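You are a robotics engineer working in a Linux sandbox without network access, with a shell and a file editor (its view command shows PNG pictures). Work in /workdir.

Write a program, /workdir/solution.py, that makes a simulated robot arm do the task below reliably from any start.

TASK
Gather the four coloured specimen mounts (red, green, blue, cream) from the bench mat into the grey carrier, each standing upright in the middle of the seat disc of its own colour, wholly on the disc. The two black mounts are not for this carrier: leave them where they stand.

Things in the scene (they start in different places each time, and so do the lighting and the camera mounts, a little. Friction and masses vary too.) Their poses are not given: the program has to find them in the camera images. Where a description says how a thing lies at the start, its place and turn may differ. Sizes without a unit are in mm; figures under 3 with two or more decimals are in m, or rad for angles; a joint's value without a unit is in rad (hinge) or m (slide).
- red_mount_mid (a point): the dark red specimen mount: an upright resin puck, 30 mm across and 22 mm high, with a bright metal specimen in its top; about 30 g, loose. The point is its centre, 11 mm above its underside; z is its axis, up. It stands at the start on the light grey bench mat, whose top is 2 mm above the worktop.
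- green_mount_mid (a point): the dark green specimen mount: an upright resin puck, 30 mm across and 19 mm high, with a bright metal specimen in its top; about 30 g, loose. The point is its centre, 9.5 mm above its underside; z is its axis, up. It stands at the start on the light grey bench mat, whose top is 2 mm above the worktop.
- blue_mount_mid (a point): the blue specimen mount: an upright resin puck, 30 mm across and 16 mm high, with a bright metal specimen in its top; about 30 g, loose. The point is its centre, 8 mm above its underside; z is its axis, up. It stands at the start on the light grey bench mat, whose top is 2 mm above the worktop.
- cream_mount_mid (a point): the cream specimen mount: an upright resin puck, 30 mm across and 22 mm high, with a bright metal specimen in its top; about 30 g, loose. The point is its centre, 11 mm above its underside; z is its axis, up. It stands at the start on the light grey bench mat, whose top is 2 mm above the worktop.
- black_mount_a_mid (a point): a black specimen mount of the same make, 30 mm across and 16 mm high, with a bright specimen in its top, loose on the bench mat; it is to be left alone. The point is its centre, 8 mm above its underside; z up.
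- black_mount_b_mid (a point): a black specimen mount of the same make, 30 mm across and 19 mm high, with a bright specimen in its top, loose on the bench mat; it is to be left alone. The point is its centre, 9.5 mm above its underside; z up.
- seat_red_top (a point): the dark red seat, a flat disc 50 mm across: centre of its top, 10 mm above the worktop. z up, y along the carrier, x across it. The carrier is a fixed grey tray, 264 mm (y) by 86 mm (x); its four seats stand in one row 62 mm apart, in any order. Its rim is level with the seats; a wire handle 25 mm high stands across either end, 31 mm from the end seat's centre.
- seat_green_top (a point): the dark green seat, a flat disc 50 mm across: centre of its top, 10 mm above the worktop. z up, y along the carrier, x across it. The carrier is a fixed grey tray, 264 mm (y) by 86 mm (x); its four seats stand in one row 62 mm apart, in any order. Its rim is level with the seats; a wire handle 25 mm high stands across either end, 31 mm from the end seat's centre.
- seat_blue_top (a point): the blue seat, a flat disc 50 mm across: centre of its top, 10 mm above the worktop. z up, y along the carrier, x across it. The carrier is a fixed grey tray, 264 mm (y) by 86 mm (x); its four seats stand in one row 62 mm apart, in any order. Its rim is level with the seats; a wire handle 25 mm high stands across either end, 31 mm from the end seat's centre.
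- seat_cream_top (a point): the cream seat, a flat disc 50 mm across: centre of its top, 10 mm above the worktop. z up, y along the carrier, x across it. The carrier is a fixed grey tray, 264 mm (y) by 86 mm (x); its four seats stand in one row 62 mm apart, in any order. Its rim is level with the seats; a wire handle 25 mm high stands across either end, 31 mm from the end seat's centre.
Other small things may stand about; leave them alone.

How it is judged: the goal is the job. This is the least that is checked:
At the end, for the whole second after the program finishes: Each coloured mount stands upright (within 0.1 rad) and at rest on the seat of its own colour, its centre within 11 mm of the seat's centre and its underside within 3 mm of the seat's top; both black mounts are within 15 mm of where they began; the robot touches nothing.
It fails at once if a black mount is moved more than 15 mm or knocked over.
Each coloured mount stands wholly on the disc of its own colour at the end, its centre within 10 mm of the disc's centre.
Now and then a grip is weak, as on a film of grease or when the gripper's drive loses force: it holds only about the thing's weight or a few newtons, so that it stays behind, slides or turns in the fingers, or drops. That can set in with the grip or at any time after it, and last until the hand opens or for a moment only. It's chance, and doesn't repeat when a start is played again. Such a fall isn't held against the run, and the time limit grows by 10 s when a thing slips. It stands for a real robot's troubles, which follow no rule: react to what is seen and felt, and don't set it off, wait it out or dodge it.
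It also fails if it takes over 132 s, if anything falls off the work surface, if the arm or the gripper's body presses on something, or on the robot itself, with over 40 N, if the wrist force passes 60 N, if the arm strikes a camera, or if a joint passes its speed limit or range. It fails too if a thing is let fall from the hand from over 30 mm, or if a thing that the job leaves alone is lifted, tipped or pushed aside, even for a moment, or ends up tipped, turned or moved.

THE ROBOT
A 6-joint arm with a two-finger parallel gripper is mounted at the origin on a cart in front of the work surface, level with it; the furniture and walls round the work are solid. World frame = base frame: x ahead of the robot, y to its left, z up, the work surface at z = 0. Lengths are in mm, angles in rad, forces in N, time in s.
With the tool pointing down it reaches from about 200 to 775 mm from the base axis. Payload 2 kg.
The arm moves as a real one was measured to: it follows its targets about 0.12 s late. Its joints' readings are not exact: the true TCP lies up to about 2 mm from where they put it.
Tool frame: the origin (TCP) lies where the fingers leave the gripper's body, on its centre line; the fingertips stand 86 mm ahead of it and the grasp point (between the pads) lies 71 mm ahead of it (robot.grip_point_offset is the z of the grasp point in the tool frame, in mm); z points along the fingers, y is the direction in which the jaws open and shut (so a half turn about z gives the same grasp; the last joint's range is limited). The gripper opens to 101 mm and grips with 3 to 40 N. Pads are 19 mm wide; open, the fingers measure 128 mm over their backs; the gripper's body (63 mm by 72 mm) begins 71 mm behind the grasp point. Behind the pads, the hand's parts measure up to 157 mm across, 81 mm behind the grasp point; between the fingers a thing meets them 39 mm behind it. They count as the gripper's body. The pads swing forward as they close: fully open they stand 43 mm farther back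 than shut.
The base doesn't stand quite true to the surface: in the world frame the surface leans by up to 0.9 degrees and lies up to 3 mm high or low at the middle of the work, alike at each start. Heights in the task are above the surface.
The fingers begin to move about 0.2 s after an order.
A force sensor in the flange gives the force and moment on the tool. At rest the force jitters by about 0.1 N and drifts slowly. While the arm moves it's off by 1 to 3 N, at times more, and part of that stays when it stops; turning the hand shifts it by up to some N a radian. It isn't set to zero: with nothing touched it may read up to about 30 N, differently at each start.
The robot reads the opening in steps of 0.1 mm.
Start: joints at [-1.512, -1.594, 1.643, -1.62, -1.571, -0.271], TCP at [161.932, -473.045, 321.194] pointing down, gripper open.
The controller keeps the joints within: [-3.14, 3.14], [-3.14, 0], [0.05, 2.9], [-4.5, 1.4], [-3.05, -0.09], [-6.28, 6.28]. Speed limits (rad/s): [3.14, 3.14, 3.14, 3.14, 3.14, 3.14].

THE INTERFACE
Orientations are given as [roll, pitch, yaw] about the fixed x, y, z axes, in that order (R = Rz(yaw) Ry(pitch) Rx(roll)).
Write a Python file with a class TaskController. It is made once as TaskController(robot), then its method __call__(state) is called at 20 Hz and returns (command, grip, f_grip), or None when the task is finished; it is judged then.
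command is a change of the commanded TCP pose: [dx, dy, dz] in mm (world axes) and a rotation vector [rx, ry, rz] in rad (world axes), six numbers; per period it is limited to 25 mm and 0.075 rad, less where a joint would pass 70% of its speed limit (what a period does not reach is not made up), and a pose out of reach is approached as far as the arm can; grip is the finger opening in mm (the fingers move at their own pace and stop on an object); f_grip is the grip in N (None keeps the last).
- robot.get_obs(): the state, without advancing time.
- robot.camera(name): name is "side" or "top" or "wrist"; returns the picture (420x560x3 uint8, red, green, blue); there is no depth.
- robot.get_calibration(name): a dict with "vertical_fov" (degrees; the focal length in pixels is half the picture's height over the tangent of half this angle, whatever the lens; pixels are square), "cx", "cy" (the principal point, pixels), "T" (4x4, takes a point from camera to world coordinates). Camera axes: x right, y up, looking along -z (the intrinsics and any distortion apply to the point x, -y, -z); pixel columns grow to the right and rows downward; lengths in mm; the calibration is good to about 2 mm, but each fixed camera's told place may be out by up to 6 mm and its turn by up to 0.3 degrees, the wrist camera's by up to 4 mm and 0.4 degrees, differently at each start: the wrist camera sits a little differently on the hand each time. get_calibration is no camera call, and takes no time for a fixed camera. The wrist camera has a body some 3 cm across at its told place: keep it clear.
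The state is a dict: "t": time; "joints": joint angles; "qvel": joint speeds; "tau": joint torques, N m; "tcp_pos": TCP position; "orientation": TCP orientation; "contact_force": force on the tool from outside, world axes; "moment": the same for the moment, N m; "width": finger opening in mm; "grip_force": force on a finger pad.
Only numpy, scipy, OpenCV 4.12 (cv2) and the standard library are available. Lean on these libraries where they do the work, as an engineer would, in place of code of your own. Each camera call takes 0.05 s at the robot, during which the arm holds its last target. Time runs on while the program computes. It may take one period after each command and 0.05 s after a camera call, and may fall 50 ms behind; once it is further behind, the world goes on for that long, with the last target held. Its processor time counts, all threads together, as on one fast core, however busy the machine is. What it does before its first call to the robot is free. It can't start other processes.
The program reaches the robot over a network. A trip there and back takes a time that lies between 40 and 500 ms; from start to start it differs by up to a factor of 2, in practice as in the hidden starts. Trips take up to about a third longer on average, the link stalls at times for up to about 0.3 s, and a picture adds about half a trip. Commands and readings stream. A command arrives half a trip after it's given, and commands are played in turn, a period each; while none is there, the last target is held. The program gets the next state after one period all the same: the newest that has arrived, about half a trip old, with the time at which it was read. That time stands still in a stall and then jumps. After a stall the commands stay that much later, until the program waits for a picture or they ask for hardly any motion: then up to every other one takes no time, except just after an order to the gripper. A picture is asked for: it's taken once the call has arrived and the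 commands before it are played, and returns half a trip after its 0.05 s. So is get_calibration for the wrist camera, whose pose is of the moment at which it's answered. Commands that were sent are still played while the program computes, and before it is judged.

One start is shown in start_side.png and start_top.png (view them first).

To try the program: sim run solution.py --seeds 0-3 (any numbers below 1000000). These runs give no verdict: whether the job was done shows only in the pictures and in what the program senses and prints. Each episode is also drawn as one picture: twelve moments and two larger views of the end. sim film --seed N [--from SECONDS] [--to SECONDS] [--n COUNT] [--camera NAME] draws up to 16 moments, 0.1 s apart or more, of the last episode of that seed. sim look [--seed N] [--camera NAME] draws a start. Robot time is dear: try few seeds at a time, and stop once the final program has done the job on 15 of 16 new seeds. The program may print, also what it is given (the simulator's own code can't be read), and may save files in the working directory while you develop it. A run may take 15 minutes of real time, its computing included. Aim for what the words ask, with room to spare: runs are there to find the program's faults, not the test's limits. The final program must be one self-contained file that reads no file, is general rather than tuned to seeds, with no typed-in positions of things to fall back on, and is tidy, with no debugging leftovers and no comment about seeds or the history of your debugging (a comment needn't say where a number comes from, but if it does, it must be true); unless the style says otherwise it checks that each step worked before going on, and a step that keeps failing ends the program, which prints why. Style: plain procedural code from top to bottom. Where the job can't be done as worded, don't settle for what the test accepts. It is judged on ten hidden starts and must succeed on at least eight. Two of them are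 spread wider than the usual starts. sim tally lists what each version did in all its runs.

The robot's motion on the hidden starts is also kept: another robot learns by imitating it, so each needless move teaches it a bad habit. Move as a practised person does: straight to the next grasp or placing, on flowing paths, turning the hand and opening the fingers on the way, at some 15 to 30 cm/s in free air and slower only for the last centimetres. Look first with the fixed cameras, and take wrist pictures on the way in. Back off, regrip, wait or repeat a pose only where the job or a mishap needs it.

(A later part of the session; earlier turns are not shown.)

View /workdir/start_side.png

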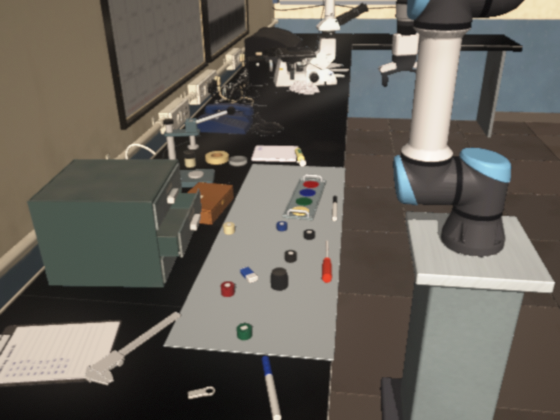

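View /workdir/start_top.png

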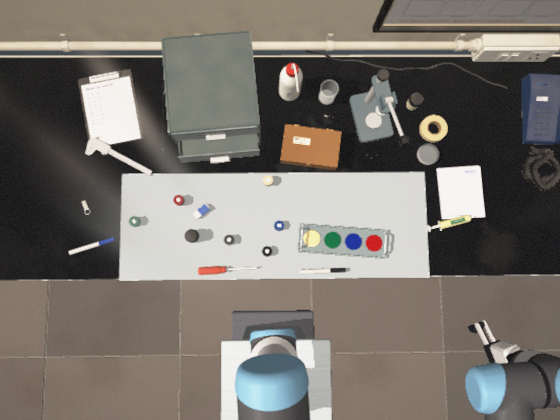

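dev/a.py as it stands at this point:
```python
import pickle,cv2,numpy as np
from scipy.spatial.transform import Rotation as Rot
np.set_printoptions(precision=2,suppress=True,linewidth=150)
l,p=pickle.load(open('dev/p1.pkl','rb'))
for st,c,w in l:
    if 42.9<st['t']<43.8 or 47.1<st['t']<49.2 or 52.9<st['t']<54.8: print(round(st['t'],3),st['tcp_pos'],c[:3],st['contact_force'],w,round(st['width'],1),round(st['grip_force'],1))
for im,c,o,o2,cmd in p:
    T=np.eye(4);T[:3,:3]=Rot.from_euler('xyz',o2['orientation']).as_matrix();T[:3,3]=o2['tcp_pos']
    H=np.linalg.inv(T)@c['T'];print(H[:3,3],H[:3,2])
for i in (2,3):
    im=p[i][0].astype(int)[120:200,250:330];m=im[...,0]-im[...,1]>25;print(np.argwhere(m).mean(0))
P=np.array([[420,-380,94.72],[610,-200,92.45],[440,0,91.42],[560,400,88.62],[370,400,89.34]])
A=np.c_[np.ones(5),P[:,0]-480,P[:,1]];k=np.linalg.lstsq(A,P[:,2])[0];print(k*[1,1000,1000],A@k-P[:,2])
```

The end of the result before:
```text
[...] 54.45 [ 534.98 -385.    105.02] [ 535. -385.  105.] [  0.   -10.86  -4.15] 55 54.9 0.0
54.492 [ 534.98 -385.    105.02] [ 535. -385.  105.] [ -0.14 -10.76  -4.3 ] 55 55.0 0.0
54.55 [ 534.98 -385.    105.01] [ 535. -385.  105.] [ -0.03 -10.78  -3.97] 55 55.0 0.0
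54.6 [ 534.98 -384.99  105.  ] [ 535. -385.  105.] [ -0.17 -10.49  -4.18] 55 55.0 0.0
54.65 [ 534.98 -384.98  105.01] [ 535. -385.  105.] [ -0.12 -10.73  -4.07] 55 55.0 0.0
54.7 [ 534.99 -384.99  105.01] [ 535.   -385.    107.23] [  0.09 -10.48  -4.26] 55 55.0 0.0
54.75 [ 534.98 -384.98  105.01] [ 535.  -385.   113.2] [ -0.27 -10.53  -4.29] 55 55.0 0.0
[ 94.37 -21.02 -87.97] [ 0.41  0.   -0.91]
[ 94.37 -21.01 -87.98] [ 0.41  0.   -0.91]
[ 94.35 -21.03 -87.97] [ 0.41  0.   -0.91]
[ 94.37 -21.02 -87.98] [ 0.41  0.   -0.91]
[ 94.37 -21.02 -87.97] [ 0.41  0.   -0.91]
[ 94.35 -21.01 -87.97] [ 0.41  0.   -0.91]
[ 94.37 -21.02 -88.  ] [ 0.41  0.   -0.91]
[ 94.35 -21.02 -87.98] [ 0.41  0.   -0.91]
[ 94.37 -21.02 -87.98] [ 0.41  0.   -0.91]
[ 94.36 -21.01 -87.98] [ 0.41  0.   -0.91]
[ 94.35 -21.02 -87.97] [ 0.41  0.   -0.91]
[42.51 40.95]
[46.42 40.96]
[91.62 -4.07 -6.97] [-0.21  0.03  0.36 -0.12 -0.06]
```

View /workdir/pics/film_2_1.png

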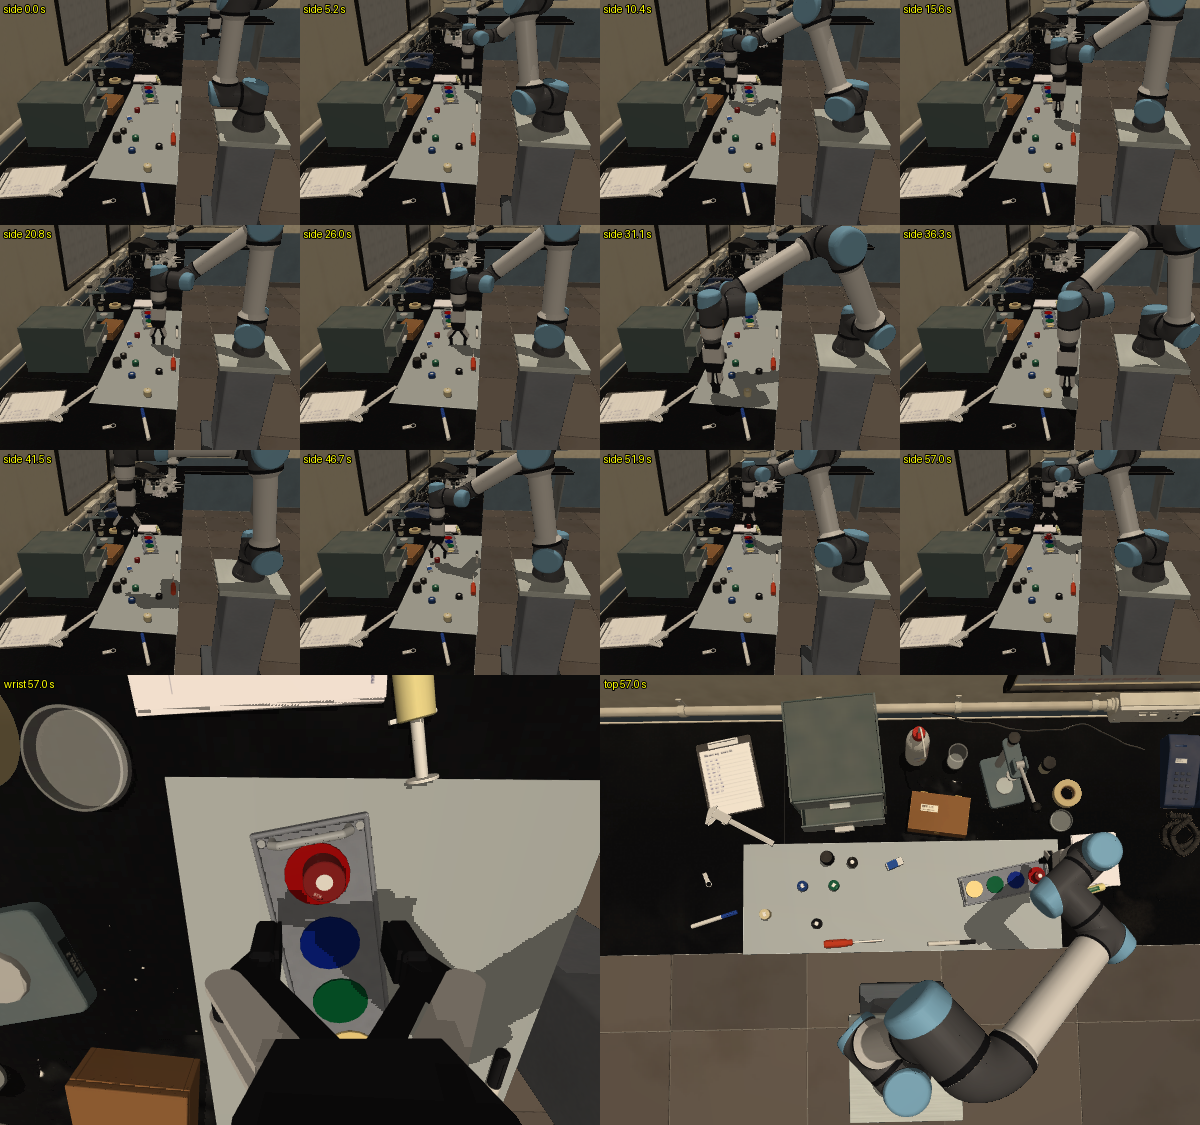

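```bash
cd /workdir; for s in $(seq 10 39); do sim look --seed $s --camera top; done | tail -1
cat > solution.py <<'E'
"""Gather the four coloured specimen mounts into the carrier, each on the seat of its colour.

The top camera maps the mat. Each mount is then looked at with the wrist camera on the way in,
gripped, looked at again together with its seat, set down by touch, and checked.

A pose is [x, y, z, yaw, tilt]: the point between the fingertips, the heading of the tool's x axis
(the side the wrist camera is on), and how far that axis is raised. Lengths are in mm.
Everything that moves the arm is a generator that yields one command per period.
"""
from types import SimpleNamespace

import cv2
import numpy as np
from scipy.optimize import least_squares
from scipy.spatial.transform import Rotation

cv2.setNumThreads(1)

PERIOD = 0.05
HEIGHTS = {"red": 22.0, "green": 19.0, "blue": 16.0, "cream": 22.0}
RADIUS = 15.0
SEAT_RADIUS = 25.0
SEAT_PITCH = 62.0
SEAT_RISE = 8.0         # seat top above the mat

TIP_REACH = 83.0        # TCP to fingertips when the jaws are a mount's width apart
OPEN, SHUT = 54.0, 18.0
GRIP_FORCE = 20.0
GRIP_CLEARANCE = 5.0    # fingertips above the underside of the mount they hold
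TRAVEL = 62.0           # fingertips above the mat between places
SEAT_STANDOFF = 32.0    # from this far short of a seat, the held mount does not hide it
FAST, BRISK, SLOW, CREEP = 280.0, 200.0, 70.0, 8.0     # mm/s
TURN_SPEED = 1.1        # rad/s
ATTEMPTS = 5

CELL = 2.0              # the map: a grid over the arm's reach in front of it
MAP_X, MAP_Y = np.meshgrid(np.arange(220, 780, CELL), np.arange(-700, 700, CELL), indexing="ij")
MAP_XY = np.dstack([MAP_X, MAP_Y])

ANGLES = np.linspace(0, 2 * np.pi, 48, endpoint=False)
CIRCLE = np.c_[np.cos(ANGLES), np.sin(ANGLES)]
UP = np.array([0.0, 0.0, 1.0])


class Failure(Exception):
    """The job cannot go on."""


# ---------------------------------------------------------------- geometry

def mat_z(x, y):
    """Height of the mat's top in the base frame: the base's fixed lean, measured by touch."""
    return 5.2 - 0.0041 * (x - 480.0) - 0.0070 * y


def above_mat(xy, height):
    return np.array([xy[0], xy[1], mat_z(xy[0], xy[1]) + height])


def heading(yaw):
    return np.array([np.cos(yaw), np.sin(yaw)])


def tool_rotation(pose):
    return Rotation.from_euler("xyz", [np.pi, -pose[4], pose[3]])


def tcp_position(pose):
    return pose[:3] - TIP_REACH * tool_rotation(pose).apply(UP)


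def tool_frame(state):
    frame = np.eye(4)
    frame[:3, :3] = Rotation.from_euler("xyz", state["orientation"]).as_matrix()
    frame[:3, 3] = state["tcp_pos"]
    return frame


def make_view(image, calibration, frame):
    focal = image.shape[0] / 2 / np.tan(np.radians(calibration["vertical_fov"]) / 2)
    return SimpleNamespace(image=image, focal=focal, frame=np.asarray(frame),
                           centre=np.array([calibration["cx"], calibration["cy"]]))


def project(view, points):
    local = (points - view.frame[:3, 3]) @ view.frame[:3, :3]
    return view.centre + view.focal * local[..., :2] * [1, -1] / np.maximum(-local[..., 2:], 1.0)


def back_project(view, pixel, z):
    ray = view.frame[:3, :3] @ np.r_[(pixel - view.centre) * [1, -1] / view.focal, -1.0]
    return view.frame[:3, 3] + ray * (z - view.frame[2, 3]) / ray[2]


def rims(centre, radius, height, axis=UP):
    """Points on the two rims of a cylinder."""
    across = np.linalg.svd(axis[None])[2][1:]
    ring = centre + radius * CIRCLE @ across
    return np.vstack([ring - axis * height / 2, ring + axis * height / 2])


# ---------------------------------------------------------------- the map from the top camera

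def colourfulness(balanced, colour):
    """How strongly each pixel has the colour; the picture is scaled so that the mat is 1, 1, 1."""
    r, g, b = cv2.split(balanced)
    if colour == "red":
        excess = r - np.maximum(g, b) - np.abs(g - b)
    elif colour == "green":
        excess = g - np.maximum(r, b)
    elif colour == "blue":
        excess = b - np.maximum(r, g)
    else:
        excess = np.minimum(r, g) - b
    return np.maximum(excess, 0) / (np.maximum(np.maximum(r, g), b) + 0.15)


def to_map(view, height):
    """The picture resampled onto the map, for things at this height above the mat."""
    pixels = project(view, np.dstack([MAP_X, MAP_Y, mat_z(MAP_X, MAP_Y) + height]))
    return cv2.remap(view.image, pixels.astype(np.float32), None, cv2.INTER_LINEAR)


def ring_mean(score, inner, outer):
    n = int(outer / CELL) + 1
    distance = CELL * np.hypot(*np.mgrid[-n:n + 1, -n:n + 1])
    kernel = ((distance >= inner) & (distance <= outer)).astype(np.float32)
    return cv2.filter2D(score, -1, kernel / kernel.sum())


def peak(response, allowed):
    index = np.unravel_index(np.argmax(np.where(allowed, response, -np.inf)), response.shape)
    return MAP_XY[index], response[index]


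def find_mat(picture):
    grey = cv2.cvtColor(picture, cv2.COLOR_RGB2GRAY)
    bright = (grey > 0.78 * np.percentile(grey, 85)).astype(np.uint8)
    bright = cv2.morphologyEx(bright, cv2.MORPH_OPEN, np.ones((13, 13), np.uint8))
    outlines, _ = cv2.findContours(bright, cv2.RETR_EXTERNAL, cv2.CHAIN_APPROX_SIMPLE)
    corners = cv2.boxPoints(cv2.minAreaRect(max(outlines, key=cv2.contourArea)))
    return cv2.fillConvexPoly(np.zeros_like(bright), np.round(corners).astype(np.int32), 1) > 0


def survey(view):
    """Find the mat, the seats, the coloured mounts and whatever else is in the way."""
    picture = to_map(view, 14.0)
    mat = find_mat(picture)
    white = np.median(picture[mat], axis=0).astype(np.uint8)
    background = cv2.medianBlur(np.where(mat[..., None], picture, white), 101)
    balanced = picture.astype(np.float32) / np.maximum(background, 1)
    scores = {colour: colourfulness(balanced, colour) * mat for colour in HEIGHTS}

    seats = {colour: peak(ring_mean(score, 14, 23) - ring_mean(score, 27, 34), mat)[0]
             for colour, score in scores.items()}
    row = np.array(sorted(seats.values(), key=lambda seat: -seat[1]))
    if np.abs(np.linalg.norm(np.diff(row, axis=0), axis=1) - SEAT_PITCH).max() > 8:
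        raise Failure("the top camera does not show four seats in a row")
    along = row[-1] - row[0]
    off_carrier = np.min([np.linalg.norm(MAP_XY - seat, axis=2) for seat in row], axis=0) > 48

    # A mount is a coloured ring round a colourless specimen, with nothing coloured outside it.
    mounts = {}
    for colour, score in scores.items():
        response = ring_mean(score, 9, 14) - ring_mean(score, 19, 25) - ring_mean(score, 0, 4)
        mounts[colour], strength = peak(response, mat & off_carrier)
        if strength < 0.02:
            raise Failure(f"the top camera does not show the {colour} mount")

    inner_mat = cv2.erode(mat.astype(np.uint8), np.ones((7, 7), np.uint8)) > 0
    occupied = inner_mat & (np.abs(cv2.blur(balanced, (3, 3)) - 1).max(axis=2) > 0.07)
    for xy in mounts.values():
        occupied &= np.linalg.norm(MAP_XY - xy, axis=2) > RADIUS + 14
    return SimpleNamespace(mat=mat, occupied=occupied, scores=scores, seats=seats, mounts=mounts,
                           carrier_yaw=np.arctan2(along[1], along[0]), far_edge=MAP_X[mat].max())
E
cat > dev/t.py <<'E'
import sys,pickle,glob,time;sys.path.insert(0,'.')
from solution import *
c=pickle.load(open('dev/p0.pkl','rb'))['top'][1]
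out=[]
for f in ['start_top.png']+[f'pics/look_{i}.png' for i in list(range(1,7))+list(range(8,38))]:
    v=make_view(cv2.imread(f)[...,::-1].copy(),c,c['T']);t=time.time()
    try: s=survey(v)
    except Failure as e: print(f,e);continue
    t=time.time()-t
    r=[]
    for k,sc in s.scores.items():
        resp=ring_mean(sc, 9, 14) - ring_mean(sc, 19, 25) - ring_mean(sc, 0, 4)
        off=np.min([np.linalg.norm(MAP_XY - q, axis=2) for q in s.seats.values()], axis=0) > 48
        r.append('%.2f/%.2f'%(peak(resp,s.mat&off)[1],peak(resp,s.mat&off&(np.linalg.norm(MAP_XY-s.mounts[k],axis=2)>30))[1]))
    print(f,r,round(t,2),round(s.carrier_yaw,2),s.far_edge)
    p=to_map(v,14);p[s.occupied]=p[s.occupied]//2+np.uint8([100,0,100]);p[~s.mat]//=2
    for k,col in zip(HEIGHTS,[(255,0,0),(0,255,0),(0,0,255),(200,140,0)]):
        for q in(s.mounts[k],s.seats[k]): cv2.circle(p,(int((q[1]+700)/2),int((q[0]-220)/2)),15,col,1)
    out.append(p[30:240,100:600][::-1,::-1,::-1])
out+=[out[0]*0]*(-len(out)%4)
cv2.imwrite('dev/m.png',np.vstack([np.hstack(out[i:i+4]) for i in range(0,len(out),4)]))
E
python3 dev/t.py
```

View /workdir/dev/m.png

```text
picture: /workdir/pics/look_37.png
start_top.png ['0.40/0.03', '0.08/0.00', '0.27/0.04', '0.11/0.01'] 0.25 -1.66 606.0
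pics/look_1.png ['0.46/0.04', '0.16/0.00', '0.28/0.05', '0.11/0.02'] 0.31 -1.37 638.0
pics/look_2.png ['0.41/0.05', '0.15/0.00', '0.27/0.05', '0.11/0.01'] 0.3 -1.74 630.0
pics/look_3.png ['0.45/0.05', '0.15/0.00', '0.30/0.05', '0.08/0.02'] 0.24 -1.54 628.0
pics/look_4.png ['0.49/0.05', '0.16/0.00', '0.27/0.04', '0.07/0.02'] 0.26 -1.74 602.0
pics/look_5.png ['0.47/0.05', '0.17/0.00', '0.22/0.05', '0.11/0.03'] 0.29 -1.67 616.0
pics/look_6.png ['0.34/0.05', '0.10/0.00', '0.21/0.04', '0.04/0.01'] 0.22 -1.67 644.0
pics/look_8.png ['0.36/0.05', '0.11/0.00', '0.21/0.05', '0.10/0.01'] 0.23 -1.72 626.0
pics/look_9.png ['0.46/0.04', '0.16/0.00', '0.28/0.04', '0.09/0.02'] 0.22 -1.8 612.0
pics/look_10.png ['0.45/0.06', '0.15/0.00', '0.28/0.04', '0.07/0.02'] 0.22 -1.76 638.0
pics/look_11.png ['0.36/0.04', '0.12/0.00', '0.24/0.05', '0.09/0.01'] 0.22 -1.68 638.0
pics/look_12.png ['0.48/0.04', '0.16/0.00', '0.29/0.05', '0.10/0.02'] 0.23 -1.41 608.0
pics/look_13.png ['0.38/0.06', '0.11/0.00', '0.22/0.04', '0.09/0.01'] 0.23 -1.79 628.0
pics/look_14.png ['0.47/0.05', '0.16/0.00', '0.27/0.05', '0.10/0.02'] 0.24 -1.66 632.0
pics/look_15.png ['0.39/0.05', '0.15/0.00', '0.20/0.04', '0.11/0.02'] 0.24 -1.64 634.0
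pics/look_16.png ['0.42/0.04', '0.15/0.00', '0.27/0.04', '0.10/0.02'] 0.22 -1.76 622.0
pics/look_17.png ['0.32/0.05', '0.12/0.00', '0.21/0.04', '0.09/0.01'] 0.22 -1.76 614.0
pics/look_18.png ['0.43/0.04', '0.15/0.00', '0.28/0.05', '0.09/0.01'] 0.23 -1.56 620.0
pics/look_19.png ['0.31/0.05', '0.11/0.00', '0.21/0.04', '0.08/0.01'] 0.23 -1.79 620.0
pics/look_20.png ['0.49/0.05', '0.17/0.00', '0.25/0.04', '0.10/0.03'] 0.22 -1.54 614.0
pics/look_21.png ['0.44/0.04', '0.15/0.00', '0.27/0.04', '0.12/0.01'] 0.22 -1.78 646.0
pics/look_22.png ['0.36/0.05', '0.16/0.00', '0.23/0.05', '0.07/0.02'] 0.23 -1.59 640.0
pics/look_23.png ['0.33/0.04', '0.13/0.00', '0.22/0.05', '0.09/0.01'] 0.22 -1.67 642.0
pics/look_24.png ['0.39/0.05', '0.13/0.00', '0.25/0.05', '0.08/0.01'] 0.22 -1.49 618.0
pics/look_25.png ['0.44/0.05', '0.16/0.00', '0.28/0.05', '0.10/0.02'] 0.22 -1.68 648.0
pics/look_26.png ['0.45/0.05', '0.16/0.00', '0.31/0.05', '0.08/0.02'] 0.21 -1.77 624.0
pics/look_27.png ['0.46/0.04', '0.15/0.00', '0.27/0.05', '0.11/0.02'] 0.25 -1.69 610.0
pics/look_28.png ['0.35/0.05', '0.12/0.00', '0.24/0.05', '0.08/0.01'] 0.24 -1.56 646.0
pics/look_29.png ['0.49/0.06', '0.17/0.00', '0.25/0.05', '0.12/0.01'] 0.22 -1.6 632.0
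pics/look_30.png ['0.42/0.04', '0.15/0.00', '0.29/0.05', '0.05/0.02'] 0.24 -1.67 622.0
pics/look_31.png ['0.43/0.04', '0.14/0.00', '0.30/0.06', '0.07/0.02'] 0.23 -1.69 600.0
pics/look_32.png ['0.34/0.05', '0.11/0.00', '0.17/0.03', '0.10/0.01'] 0.23 -1.49 638.0
pics/look_33.png ['0.34/0.05', '0.11/0.00', '0.18/0.03', '0.10/0.01'] 0.22 -1.4 628.0
pics/look_34.png ['0.39/0.04', '0.14/0.00', '0.21/0.04', '0.09/0.02'] 0.22 -1.63 608.0
pics/look_35.png ['0.45/0.06', '0.15/0.00', '0.29/0.05', '0.09/0.02'] 0.22 -1.52 624.0
pics/look_36.png ['0.39/0.05', '0.13/0.00', '0.23/0.04', '0.08/0.01'] 0.23 -1.53 614.0
pics/look_37.png ['0.46/0.04', '0.16/0.00', '0.27/0.04', '0.09/0.01'] 0.23 -1.67 630.0
```

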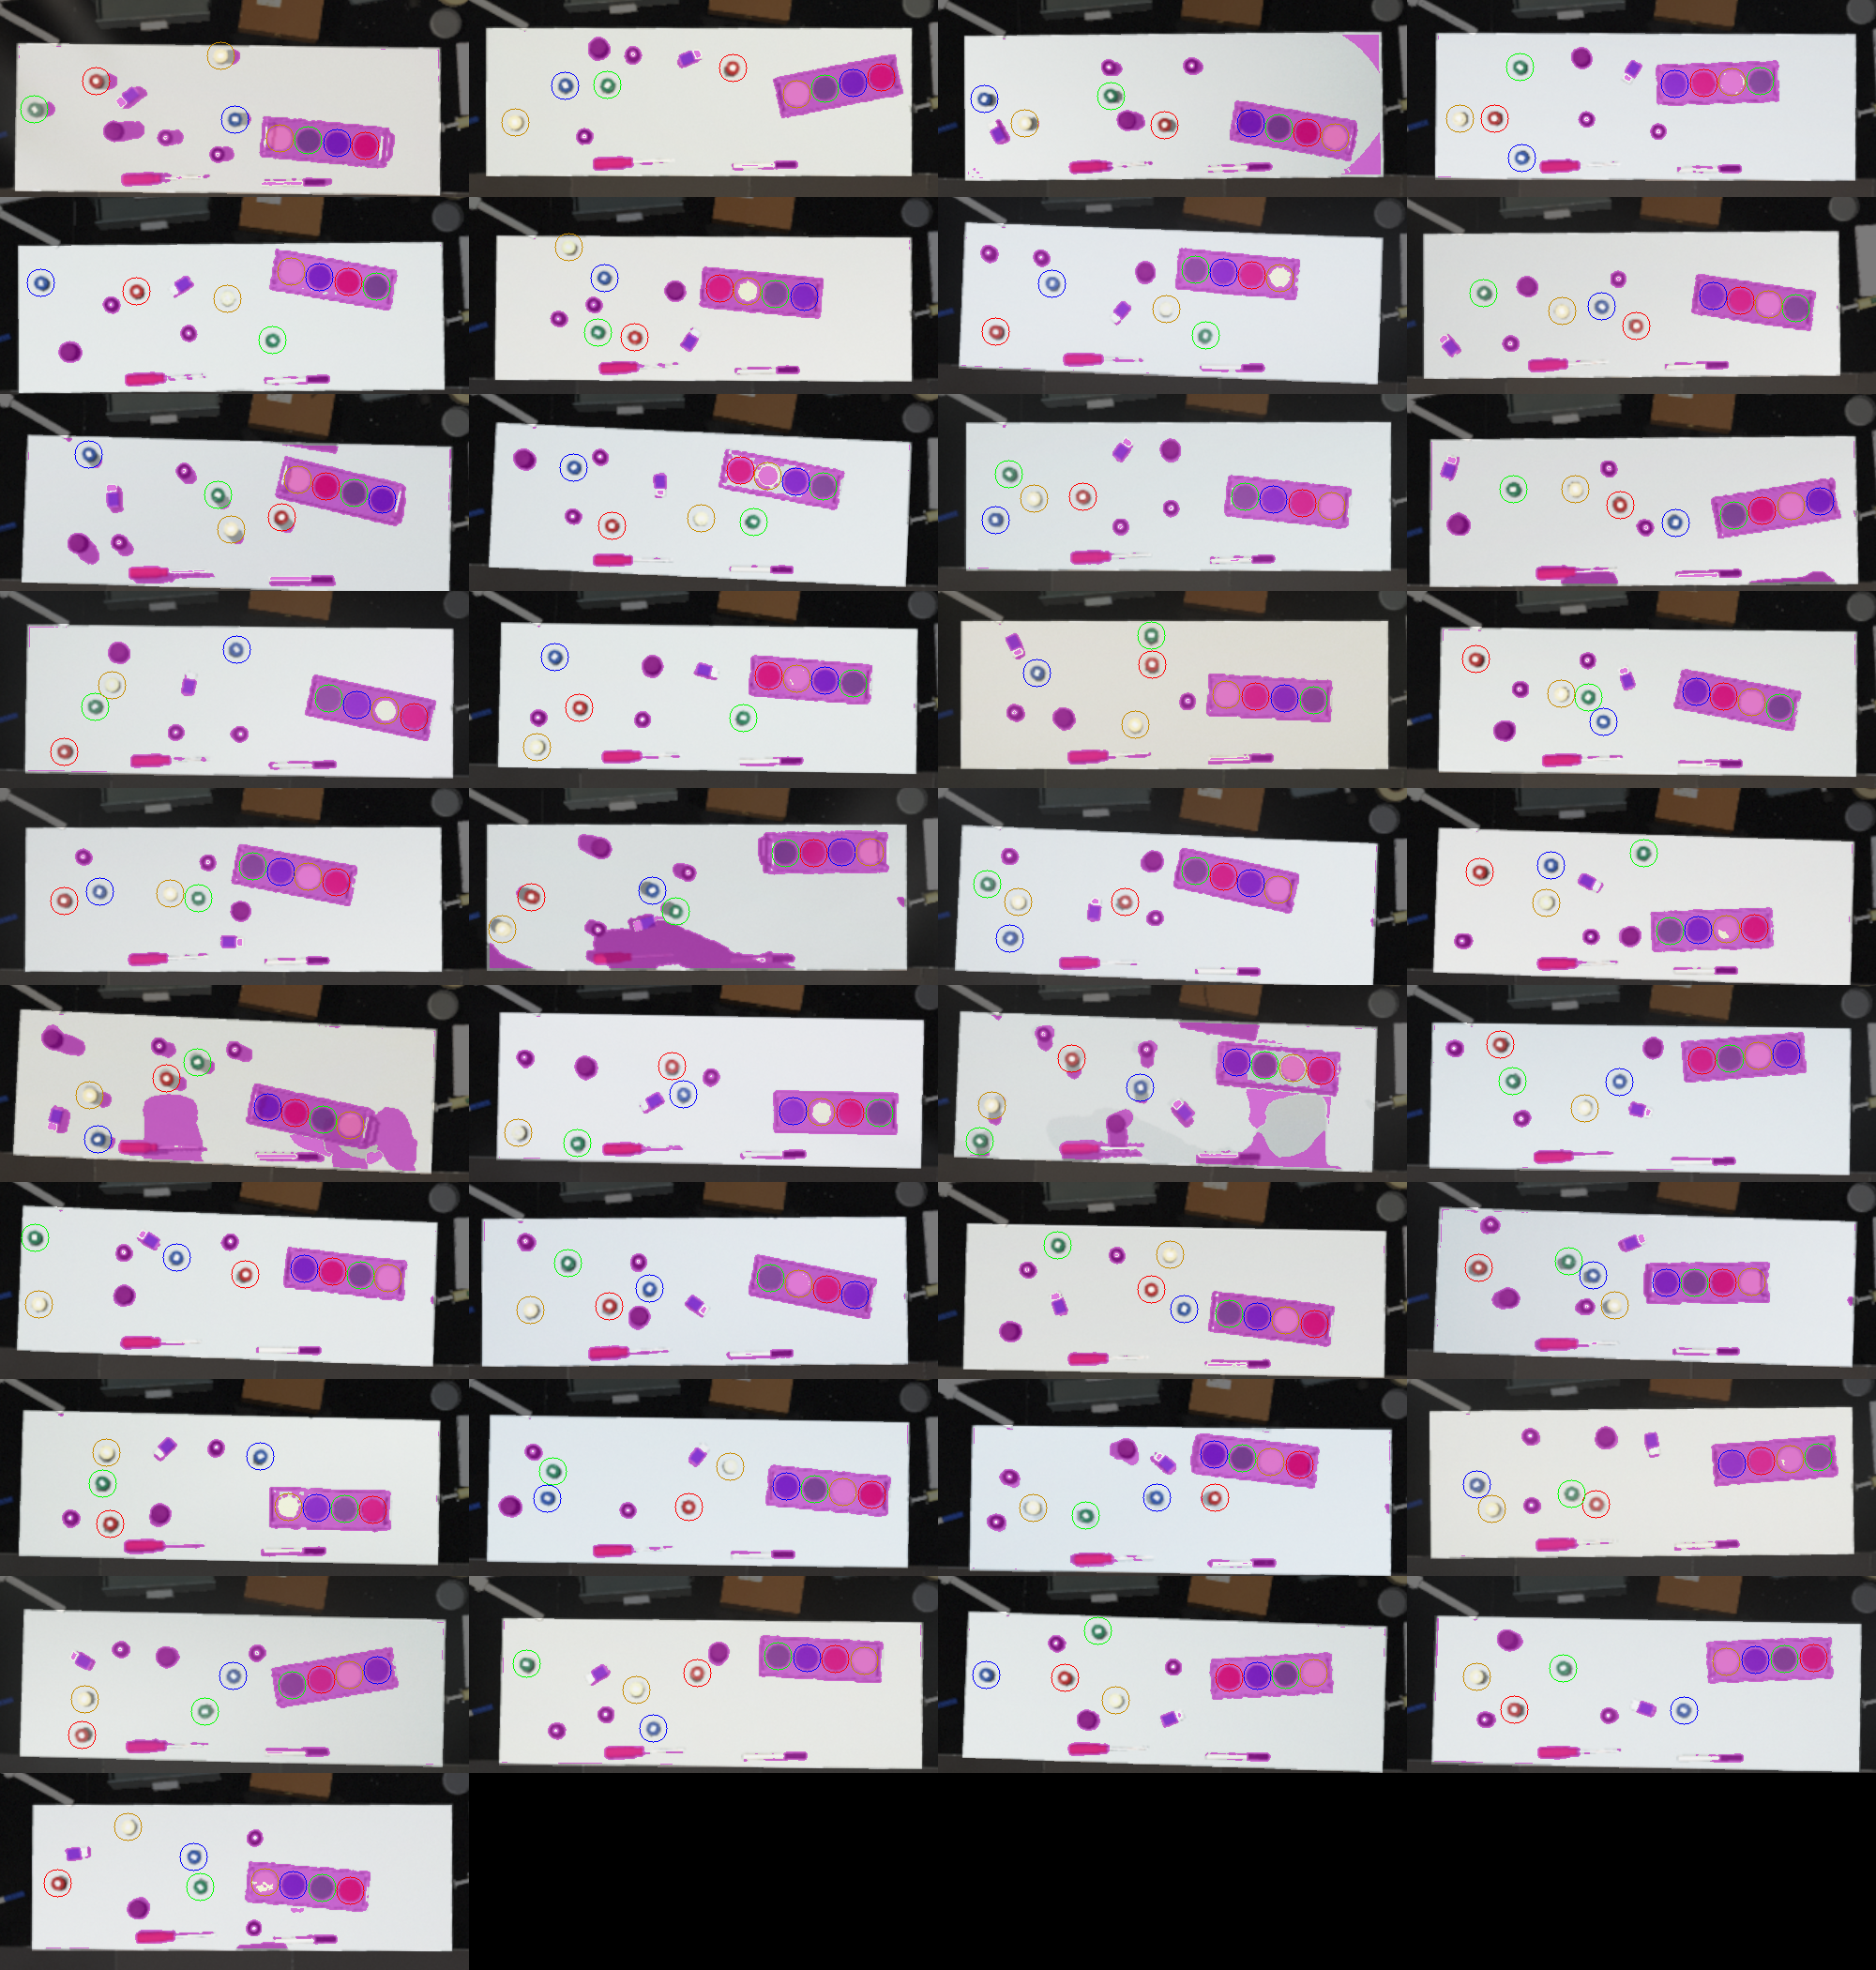

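```bash
cd /workdir; python3 - <<'E'
s=open('solution.py').read()
a=s.index("    inner_mat = cv2.erode"); 
s=s[:a]+'''    # Shadows are grey and only moderately dark; other departures from the mat's colour are things.
    smooth = cv2.blur(balanced, (3, 3))
    occupied = (smooth.max(axis=2) < 0.55) | (smooth.min(axis=2) > 1.05) | (np.ptp(smooth, axis=2) > 0.15)
    occupied &= cv2.erode(mat.astype(np.uint8), np.ones((7, 7), np.uint8)) > 0
    carrier_yaw = np.arctan2(along[1], along[0])
    carrier = box_distance(MAP_XY - row.mean(axis=0), carrier_yaw, CARRIER_HALF_SIZE) == 0
    for xy in mounts.values():
        occupied &= np.linalg.norm(MAP_XY - xy, axis=2) > RADIUS + 14
    return SimpleNamespace(mat=mat, occupied=occupied, carrier=carrier, scores=scores, seats=seats,
                           mounts=mounts, carrier_yaw=carrier_yaw, far_edge=MAP_X[mat].max())


def obstacles(scene, colour, xy):
    """Points near xy, relative to it, that the hand must keep clear of when it goes for this mount."""
    points = [MAP_XY[scene.occupied | scene.carrier]]
    points += [other + RADIUS * CIRCLE for name, other in scene.mounts.items() if name != colour]
    points = np.vstack(points) - xy
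    return points[np.linalg.norm(points, axis=1) < 130]


def grasp_yaw(scene, colour, xy):
    """The least turn from the placing yaw that leaves the fingers, hand and camera room."""
    points = obstacles(scene, colour, xy)
    best_yaw, best_cost = None, np.inf
    for turn in np.radians(np.arange(-135, 91, 5)):
        yaw = scene.carrier_yaw + turn
        room = box_distance(points, yaw, FINGERS_HALF_SIZE).min(initial=np.inf)
        # The furniture begins just behind the mat.
        overhang = xy[0] + (HAND_OUTLINE @ [np.cos(yaw), -np.sin(yaw)]).max() - scene.far_edge - 10
        cost = max(20 - room, 0) + 3 * max(10 - room, 0) + 0.5 * max(overhang, 0) + 4 * abs(turn)
        if cost < best_cost:
            best_yaw, best_cost = yaw, cost
    return best_yaw


# ---------------------------------------------------------------- measuring with the wrist camera

def wrist_view(arm):
    """A wrist picture, with its colours scaled so that the mat is white."""
    image = arm.robot.camera("wrist")
    view = make_view(image, arm.lens, tool_frame(arm.robot.get_obs()) @ arm.camera_mount)
    sample = image[::6, ::6].reshape(-1, 3).astype(np.float32)
    grey = sample[np.ptp(sample, axis=1) < 0.25 * sample.max(axis=1)]
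    low, high = np.percentile(grey[:, 1], [60, 90])
    white = np.median(grey[(grey[:, 1] >= low) & (grey[:, 1] <= high)], axis=0)
    view.balanced = cv2.GaussianBlur(image.astype(np.float32) / white, (0, 0), 0.7)
    return view


def find_patch(view, colour, expected_points, margin):
    """The patch of the colour that best covers the expected outline: its hull and its largest hole."""
    expected = project(view, expected_points)
    size = np.array(view.image.shape[1::-1])
    low = np.clip(expected.min(axis=0) - margin, 0, size).astype(int)
    high = np.clip(expected.max(axis=0) + margin, 0, size).astype(int)
    if (high - low).min() < 10:
        return None
    score = colourfulness(view.balanced[low[1]:high[1], low[0]:high[0]], colour)
    inside = cv2.fillConvexPoly(np.zeros(score.shape, np.uint8),
                                cv2.convexHull((expected - low).astype(np.int32)), 1) > 0
    if inside.sum() < 100:
        return None
    level = np.percentile(score[inside], 85)
    if level < 0.07:
        return None
    mask = cv2.morphologyEx((score > 0.45 * level).astype(np.uint8), cv2.MORPH_OPEN, np.ones((2, 2), np.uint8),
                            anchor=(0, 0)) if False else (score > 0.45 * level).astype(np.uint8)
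    mask = cv2.medianBlur(mask, 3)
    count, labels = cv2.connectedComponents(mask)
    if count < 2:
        return None
    patch = labels == 1 + np.argmax(np.bincount(labels[inside], minlength=count)[1:])
    holes, count = label(binary_fill_holes(patch) & ~patch)
    areas = np.bincount(holes.ravel())[1:]
    hole = None
    if count and areas.max() > 0.03 * inside.sum():
        hole = np.argwhere(holes == 1 + np.argmax(areas)).mean(axis=0)[::-1] + low
    hull = cv2.convexHull(cv2.findNonZero(patch.astype(np.uint8)))[:, 0] + low
    return SimpleNamespace(hull=hull, hole=hole)


def fit_outline(view, patch, model, spread):
    """Fit the outline of model(parameters) to the patch; the parameters are 0 give or take spread.

    Returns the parameters and the remaining misfit in pixels."""
    seen = (patch.hull @ CIRCLE.T).max(axis=0)

    def misfit(p):
        return (project(view, model(p)) @ CIRCLE.T).max(axis=0) - seen

    fit = least_squares(lambda p: np.r_[misfit(p), 2 * p / spread], np.zeros(len(spread)),
                        loss="soft_l1", x_scale=spread, ftol=1e-3, max_nfev=20)
    return fit.x, np.abs(misfit(fit.x)).mean()


def locate(view, colour, xy, radius, base, height):
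    """Where a mount or seat stands, its underside base above the mat; None if it is not near xy."""
    shape = rims(above_mat(xy, base + height / 2), radius, height)
    patch = find_patch(view, colour, shape, 45)
    if patch is None:
        return None
    shift, misfit = fit_outline(view, patch, lambda p: shape + np.r_[p, 0], np.array([30.0, 30.0]))
    print("  locate", colour, radius, shift, "misfit %.2f" % misfit, None if patch.hole is None else back_project(view, patch.hole, mat_z(*xy) + base + height)[:2] - xy - shift)
    return xy + shift if misfit < 2.5 else None


def locate_in_hand(view, colour, pose):
    """Offset of the held mount's underside from where it should be, and its tilt about the jaw axis."""
    height = HEIGHTS[colour]
    centre = pose[:3] + UP * (height / 2 - GRIP_CLEARANCE)
    rotation = Rotation.from_euler("z", pose[3]).as_matrix()

    def model(p):
        return rims(centre + rotation @ p[:3], RADIUS, height, rotation @ [np.sin(p[3]), 0, np.cos(p[3])])

    patch = find_patch(view, colour, model(np.zeros(4)), 30)
    if patch is None:
        return None
    p, misfit = fit_outline(view, patch, model, np.array([6.0, 5.0, 2.0, 0.1]))
    print("  held", p, "misfit %.2f" % misfit)
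    p, misfit = fit_outline(view, patch, model, np.array([6.0, 5.0, 0.01, 0.001]))
    print("  held", p, "misfit %.2f" % misfit, None if patch.hole is None else back_project(view, patch.hole, centre[2] + height / 2) - centre - rotation @ p[:3])
    return rotation @ p[:3]


# ---------------------------------------------------------------- motion

def step(arm, pose):
    turn = tool_rotation(pose) * tool_rotation(arm.pose).inv()
    command = np.r_[tcp_position(pose) - tcp_position(arm.pose), turn.as_rotvec()]
    arm.pose = pose
    return command, arm.opening, GRIP_FORCE


def hold(arm, periods):
    for _ in range(periods):
        yield step(arm, arm.pose)


def plan(start, legs):
    """Pose changes per period through the legs (goal, speed); each begins as the one before dies away."""
    changes, begin = np.zeros((0, 5)), 0
    for goal, speed in legs:
        change, start = goal - start, goal
        cruise = max(np.linalg.norm(change[:3]) / speed, np.abs(change[3:]).max() / TURN_SPEED) / PERIOD
        cruise = max(int(np.ceil(cruise)), 1)
        ramp = int(np.clip(cruise + 1, 5, 9))
        shares = np.convolve(np.ones(cruise), np.hanning(ramp + 2)[1:-1])
        begin = max(len(changes) - 6, begin)
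        changes = np.pad(changes, ((0, max(begin + len(shares) - len(changes), 0)), (0, 0)))
        changes[begin:begin + len(shares)] += np.outer(shares / shares.sum(), change)
    return changes


def glide(arm, *legs, until=lambda: False):
    """Move through the legs in one flow. Brakes and returns False if until() comes true on the way."""
    for change in plan(arm.pose, legs):
        if until():
            for share in (0.7, 0.4, 0.15):
                yield step(arm, arm.pose + share * change)
            return False
        yield step(arm, arm.pose + change)
    return True


def pose_at(xy, height, yaw, tilt=0.0):
    return np.r_[above_mat(xy, height), yaw, tilt]


def travel(arm, goal, until=lambda: False):
    """Rise clear of the things on the mat and go to the goal."""
    legs = [(goal, FAST)]
    clear = pose_at(arm.pose, TRAVEL, *arm.pose[3:])
    if arm.pose[2] < clear[2] - 5:
        legs.insert(0, (clear, BRISK))
    return (yield from glide(arm, *legs, until=until))


def look(arm):
    yield from hold(arm, 3)
    return wrist_view(arm)


def open_fingers(arm):
    arm.opening = OPEN
    for _ in range(40):
        yield step(arm, arm.pose)
        if arm.state["width"] > OPEN - 12:
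            return
    raise Failure("the fingers do not open")


def close_fingers(arm):
    """Returns whether there is a mount between the fingers."""
    arm.opening = SHUT
    for _ in range(40):
        before = arm.state
        yield step(arm, arm.pose)
        stopped = arm.state["t"] > before["t"] and abs(arm.state["width"] - before["width"]) < 1.5
        if stopped and arm.state["width"] < OPEN - 12:
            break
    print("  grip", arm.state["width"], arm.state["grip_force"])
    return not hand_is_empty(arm)


def hand_is_empty(arm):
    return arm.state["width"] < 2 * RADIUS - 5


def descent(goal, speed=SLOW):
    """Legs to a low goal: briskly to just above it, then slowly down."""
    return (goal + [0, 0, 20, 0, 0], BRISK), (goal, speed)


def touch_down(arm, goal):
    """Lower the held mount until the surface is felt to carry it, about at the goal."""
    free = arm.state["contact_force"][2]

    def pushed(force):
        return arm.state["contact_force"][2] - free > force

    yield from glide(arm, *descent(goal + [0, 0, 2.5, 0, 0]), until=lambda: pushed(7) or hand_is_empty(arm))
    while not pushed(3) and not hand_is_empty(arm) and arm.pose[2] > goal[2] - 5:
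        yield step(arm, arm.pose - [0, 0, CREEP * PERIOD, 0, 0])
    print("  touch", arm.state["tcp_pos"][2] - TIP_REACH - goal[2], pushed(3), arm.state["grip_force"])
    if pushed(3):
        reached = arm.state["tcp_pos"][2] - tcp_position(arm.pose)[2]
        yield step(arm, arm.pose + [0, 0, reached, 0, 0])


# ---------------------------------------------------------------- the job

def job(arm):
    np.set_printoptions(precision=1, suppress=True)
    scene = survey(make_view(arm.robot.camera("top"), arm.top_lens, arm.top_lens["T"]))
    while scene.mounts:
        colour = min(scene.mounts, key=lambda name: np.linalg.norm(scene.mounts[name] - arm.pose[:2]))
        xy = scene.mounts[colour]
        yaw = grasp_yaw(scene, colour, xy)
        print(colour, xy, "yaw %.2f" % yaw, "t", arm.state["t"])
        yield from travel(arm, pose_at(xy, TRAVEL, yaw))
        view = yield from look(arm)
        xy = locate(view, colour, xy, RADIUS, 0, HEIGHTS[colour])
        yield from glide(arm, *descent(pose_at(xy, GRIP_CLEARANCE, yaw)))
        yield from close_fingers(arm)
        seat = scene.seats[colour]
        yaw = scene.carrier_yaw
        ok = yield from travel(arm, pose_at(seat - SEAT_STANDOFF * heading(yaw), TRAVEL, yaw), lambda: hand_is_empty(arm))
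        view = yield from look(arm)
        del scene.mounts[colour]
        if not ok:
            print("LOST", arm.pose)
            yield from open_fingers(arm)
            continue
        seat = locate(view, colour, seat, SEAT_RADIUS, SEAT_RISE, 0)
        offset = locate_in_hand(view, colour, arm.pose)
        yield from touch_down(arm, pose_at(seat - offset[:2], SEAT_RISE + GRIP_CLEARANCE, yaw))
        yield from open_fingers(arm)
        view = wrist_view(arm)
        patch = find_patch(view, colour, rims(above_mat(seat, SEAT_RISE + HEIGHTS[colour] / 2), RADIUS, HEIGHTS[colour]), 40)
        print("  placed", None if patch.hole is None else back_project(view, patch.hole, mat_z(*seat) + SEAT_RISE + HEIGHTS[colour])[:2] - seat)
    yield from glide(arm, (pose_at(arm.pose, TRAVEL, arm.pose[3]), BRISK))


class TaskController:
    def __init__(self, robot):
        state = robot.get_obs()
        lens = robot.get_calibration("wrist")
        frame = tool_frame(state)
        pose = np.r_[frame[:3, 3] + TIP_REACH * frame[:3, 2], state["orientation"][2], 0.0]
        self.arm = SimpleNamespace(robot=robot, state=state, pose=pose, opening=OPEN, lens=lens,
                                   top_lens=robot.get_calibration("top"),
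                                   camera_mount=np.linalg.inv(frame) @ lens["T"])
        self.commands = job(self.arm)

    def __call__(self, state):
        self.arm.state = state
        try:
            return next(self.commands, None)
        except Failure as failure:
            print("Stopped:", failure)
            return None
'''
s=s.replace('''    mask = cv2.morphologyEx((score > 0.45 * level).astype(np.uint8), cv2.MORPH_OPEN, np.ones((2, 2), np.uint8),
                            anchor=(0, 0)) if False else (score > 0.45 * level).astype(np.uint8)
    mask = cv2.medianBlur(mask, 3)
''','''    mask = cv2.medianBlur((score > 0.45 * level).astype(np.uint8), 3)
''')
s=s.replace("from scipy.optimize","from scipy.ndimage import binary_fill_holes, label\nfrom scipy.optimize")
s=s.replace("SEAT_RISE = 8.0 ","CARRIER_HALF_SIZE = (132.0, 43.0)\nSEAT_RISE = 8.0 ")
s=s.replace("GRIP_FORCE = 20.0\n","""FINGERS_HALF_SIZE = (11.0, OPEN / 2 + 14.0)
HAND_OUTLINE = np.array([[18, 70], [-18, 70], [18, -70], [-18, -70], [32, 36], [-32, 36], [32, -36], [-32, -36],
                         [85, 21]])     # from above, in the hand's axes; the last point stands for the camera
GRIP_FORCE = 20.0
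""")
s=s.replace("def tool_rotation(",'''def box_distance(points, yaw, half_size):
    """Distance of plane points from a rectangle about the origin that is turned by yaw."""
    local = points @ np.c_[heading(yaw), heading(yaw + np.pi / 2)]
    return np.linalg.norm(np.maximum(np.abs(local) - half_size, 0), axis=-1)


def tool_rotation(''')
open('solution.py','w').write(s)
E
cat > dev/rec.py <<'E'
import pickle,traceback,zlib,os
import numpy as np
S={'__name__':'sol'}
exec(compile(open('/workdir/solution.py').read(),'solution.py','exec'),S)
HOOK=None
class TaskController:
    def __init__(s,robot):
        s.log=[];s.views=[]
        mv=S['make_view']
        def rec(*a):
            v=mv(*a); s.views.append((v.image,v.focal,v.frame,v.centre,s.c.arm.pose.copy(),s.c.arm.state)); return v
        S['make_view']=rec
        s.c=S['TaskController'](robot)
        s.id='%04d'%(zlib.crc32(s.c.arm.top_lens['T'].tobytes())%10000); print('id',s.id)
    def __call__(s,st):
        try: c=s.c(st)
        except Exception: print(traceback.format_exc()); c=None
        s.log.append((st,s.c.arm.pose.copy(),s.c.arm.opening))
        if c is not None and HOOK: c=HOOK(s,st,c)
        if c is None: pickle.dump((s.log,s.views),open(f'/workdir/dev/r{s.id}.pkl','wb'))
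        return c
E
cat > dev/show.py <<'E'
import sys,pickle,cv2,numpy as np
rows=[]
for i in sys.argv[1:]:
    l,v=pickle.load(open(f'dev/r{i}.pkl','rb'))
    ims=[x[0][110:310,210:410,::-1].copy() for x in v[1:]]
    for im,x in zip(ims,v[1:]): cv2.putText(im,'%s %.1f'%(i,x[5]['t']),(2,12),0,.4,(255,0,255))
    ims+=[ims[0]*0]*(-len(ims)%6)
    rows+=[np.hstack(ims[k:k+6]) for k in range(0,len(ims),6)]
cv2.imwrite('dev/m.png',cv2.resize(np.vstack(rows),None,fx=1.3,fy=1.3))
E
sim run dev/rec.py --seeds 2,6,20
```

```text
seed 2: ran (37.4 s, 0.12 s of it while the program computed)
  peaks (forces smoothed over 0.04 s; joint_speed as a share of its limit): {'wrist_N': 26.23, 'joint_speed': 0.36}
  printed:
    id 3351
    red [450.  22.] yaw -1.76 t 0.0333
      locate red 15.0 [-4.7 -0.7] misfit 1.13 [-0.  -0.3]
      grip 28.951000000000004 17.35617756843567
      locate red 25.0 [-4.9 -2. ] misfit 0.53 None
      held [-0.2 -0.2 -0.9  0.2] misfit 0.48
      held [-0.2 -0.3 -0.   0. ] misfit 1.24 [ 0.3 -0.8 11. ]
      touch 0.44787882352163777 True 18.838851749897003
      placed [ 0.5 -0.5]
    green [514. 138.] yaw -2.45 t 8.05
      locate green 15.0 [-2.5 -0.6] misfit 1.34 [-0.3 -0.3]
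      grip 28.82 17.505498826503754
      locate green 25.0 [-3.5 -3. ] misfit 1.05 None
      held [-1.  -0.3 -1.6  0.3] misfit 0.47
      held [-0.5 -0.4 -0.   0. ] misfit 1.48 [ 0.2 -1.   9.5]
      touch 0.32230666848915135 True 18.612110316753387
      placed [ 0.4 -0.8]
    cream [456. 326.] yaw -1.76 t 15.8667
      locate cream 15.0 [-3.5 -0.7] misfit 0.40 [ 0.1 -0.1]
      grip 28.951000000000004 17.86175698041916
      locate cream 25.0 [-4.  -3.3] misfit 0.26 None
      held [ 0.6 -0.1  0.8  0. ] misfit 0.50
      held [ 0.1 -0.2  0.   0. ] misfit 0.52 [ 0.2 -0.1 11. ]
      touch 0.3816582609701129 True 18.515812754631042
      placed [0.3 0.1]
    blue [510. 416.] yaw -1.58 t 25.3083
      locate blue 15.0 [-4.6 -1. ] misfit 1.13 [ 0.1 -0.2]
      grip 28.689000000000004 18.102478981018066
      locate blue 25.0 [-4.4 -2.4] misfit 0.67 None
      held [-2.3 -0.8 -4.4  0. ] misfit 0.75
      held [ 0.  -0.2 -0.   0. ] misfit 1.04 [ 0.1 -0.6  8. ]
      touch -0.2196285855512805 True 18.74521493911743
      placed [ 0.3 -0.9]
seed 6: ran (34.0 s, 0.21 s of it while the program computed)
  peaks (forces smoothed over 0.04 s; joint_speed as a share of its limit): {'wrist_N': 23.44, 'joint_speed': 0.28}
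  printed:
    id 6347
    green [418. -82.] yaw -1.62 t 0.05
      locate green 15.0 [-1.7  2.8] misfit 1.28 [ 0.1 -0.2]
      grip 28.951000000000004 17.089920938014984
      locate green 25.0 [ 0.8 -1. ] misfit 0.56 None
      held [-0.5 -1.  -0.3  0.1] misfit 0.31
      held [-0.5 -1.1 -0.   0. ] misfit 0.64 [ 0.3 -0.4  9.5]
      touch 0.2853820056075129 True 18.615238666534424
      placed [ 0.4 -0.2]
    cream [472.   6.] yaw -1.28 t 7.6833
      locate cream 15.0 [-1.2  2.2] misfit 0.56 [ 0.1 -0.1]
      grip 28.951000000000004 17.331812381744385
      locate cream 25.0 [-0.1 -1. ] misfit 0.37 None
      held [ 1.3 -0.6  1.8  0.1] misfit 0.62
      held [ 0.1 -0.9  0.   0. ] misfit 0.76 [ 0.2  0.1 11. ]
      touch 0.5244051150415601 True 18.538166284561157
      placed [0.2 0.5]
    blue [518. 258.] yaw -2.06 t 14.15
      locate blue 15.0 [-0.2  1. ] misfit 1.03 [-0.2 -0.3]
      grip 28.689000000000004 17.61495530605316
      locate blue 25.0 [-0.9 -1.6] misfit 0.18 None
      held [-0.8 -1.1 -1.3 -0. ] misfit 0.66
      held [-0.  -0.9 -0.   0. ] misfit 0.73 [ 0.1 -0.   8. ]
      touch 0.13501843859202367 True 18.53025734424591
      placed [0.3 0. ]
    red [406. 376.] yaw -1.62 t 22.6333
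      locate red 15.0 [0.7 0.4] misfit 1.06 [-0.  -0.3]
      grip 28.951000000000004 17.726438641548157
      locate red 25.0 [-0.5 -1.2] misfit 0.28 None
      held [ 0.3 -1.   0.1  0.1] misfit 0.51
      held [-0.1 -1.1 -0.   0. ] misfit 0.87 [ 0.3 -0.1 11. ]
      touch 0.0270097622760872 True 18.503183126449585
      placed [ 0.5 -0. ]
seed 20: ran (37.59 s, 0.18 s of it while the program computed)
  peaks (forces smoothed over 0.04 s; joint_speed as a share of its limit): {'wrist_N': 13.84, 'joint_speed': 0.37}
  printed:
    id 4082
    green [452.  42.] yaw -0.34 t 0.0417
      locate green 15.0 [3.4 4.8] misfit 1.19 [0.5 0.3]
      grip 28.951000000000004 17.24532276391983
      locate green 25.0 [3.2 3.7] misfit 0.72 None
      held [-2.8 -0.2 -5.   0. ] misfit 0.50
      held [-0.1  0.3 -0.   0. ] misfit 1.19 [ 0.1 -0.3  9.5]
      touch 0.4601662682857608 True 18.636061549186707
      placed [0.2 0.2]
    blue [498.  92.] yaw -2.35 t 8.2667
      locate blue 15.0 [3.5 4.4] misfit 0.70 [-0.2 -0.2]
      grip 28.689000000000004 17.344312369823456
      locate blue 25.0 [2.2 3.7] misfit 0.20 None
      held [-1.1 -0.  -2.8  0. ] misfit 0.43
      held [ 0.4  0.3 -0.   0. ] misfit 0.74 [0.2 0.1 8. ]
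      touch 0.6577322399675793 True 18.513528406620026
      placed [0.4 0.5]
    red [484. 354.] yaw -1.56 t 15.7417
      locate red 15.0 [4.5 3.6] misfit 0.77 [-0.  -0.1]
      grip 28.951000000000004 18.1100794672966
      locate red 25.0 [1.6 3.6] misfit 0.28 None
      held [-0.8  0.2 -1.9  0. ] misfit 0.43
      held [ 0.1  0.4 -0.   0. ] misfit 0.77 [ 0.1 -0.  11. ]
      touch 0.21753365458340923 True 18.47176820039749
      placed [0.2 0.1]
    cream [414. 416.] yaw -1.56 t 25.2583
      locate cream 15.0 [5.3 3.2] misfit 0.27 [ 0. -0.]
      grip 28.951000000000004 18.055671751499176
      locate cream 25.0 [2.7 1.6] misfit 0.28 None
      held [ 0.1  0.2 -0.2  0. ] misfit 0.52
      held [ 0.2  0.2 -0.   0. ] misfit 0.55 [ 0.3 -0.  11. ]
      touch 0.33472414109501614 True 18.45661997795105
      placed [0.3 0.2]
seed 2 drawn, picture: /workdir/pics/film_5_2.png
seed 6 drawn, picture: /workdir/pics/film_5_6.png
seed 20 drawn, picture: /workdir/pics/film_5_20.png
3 run
```

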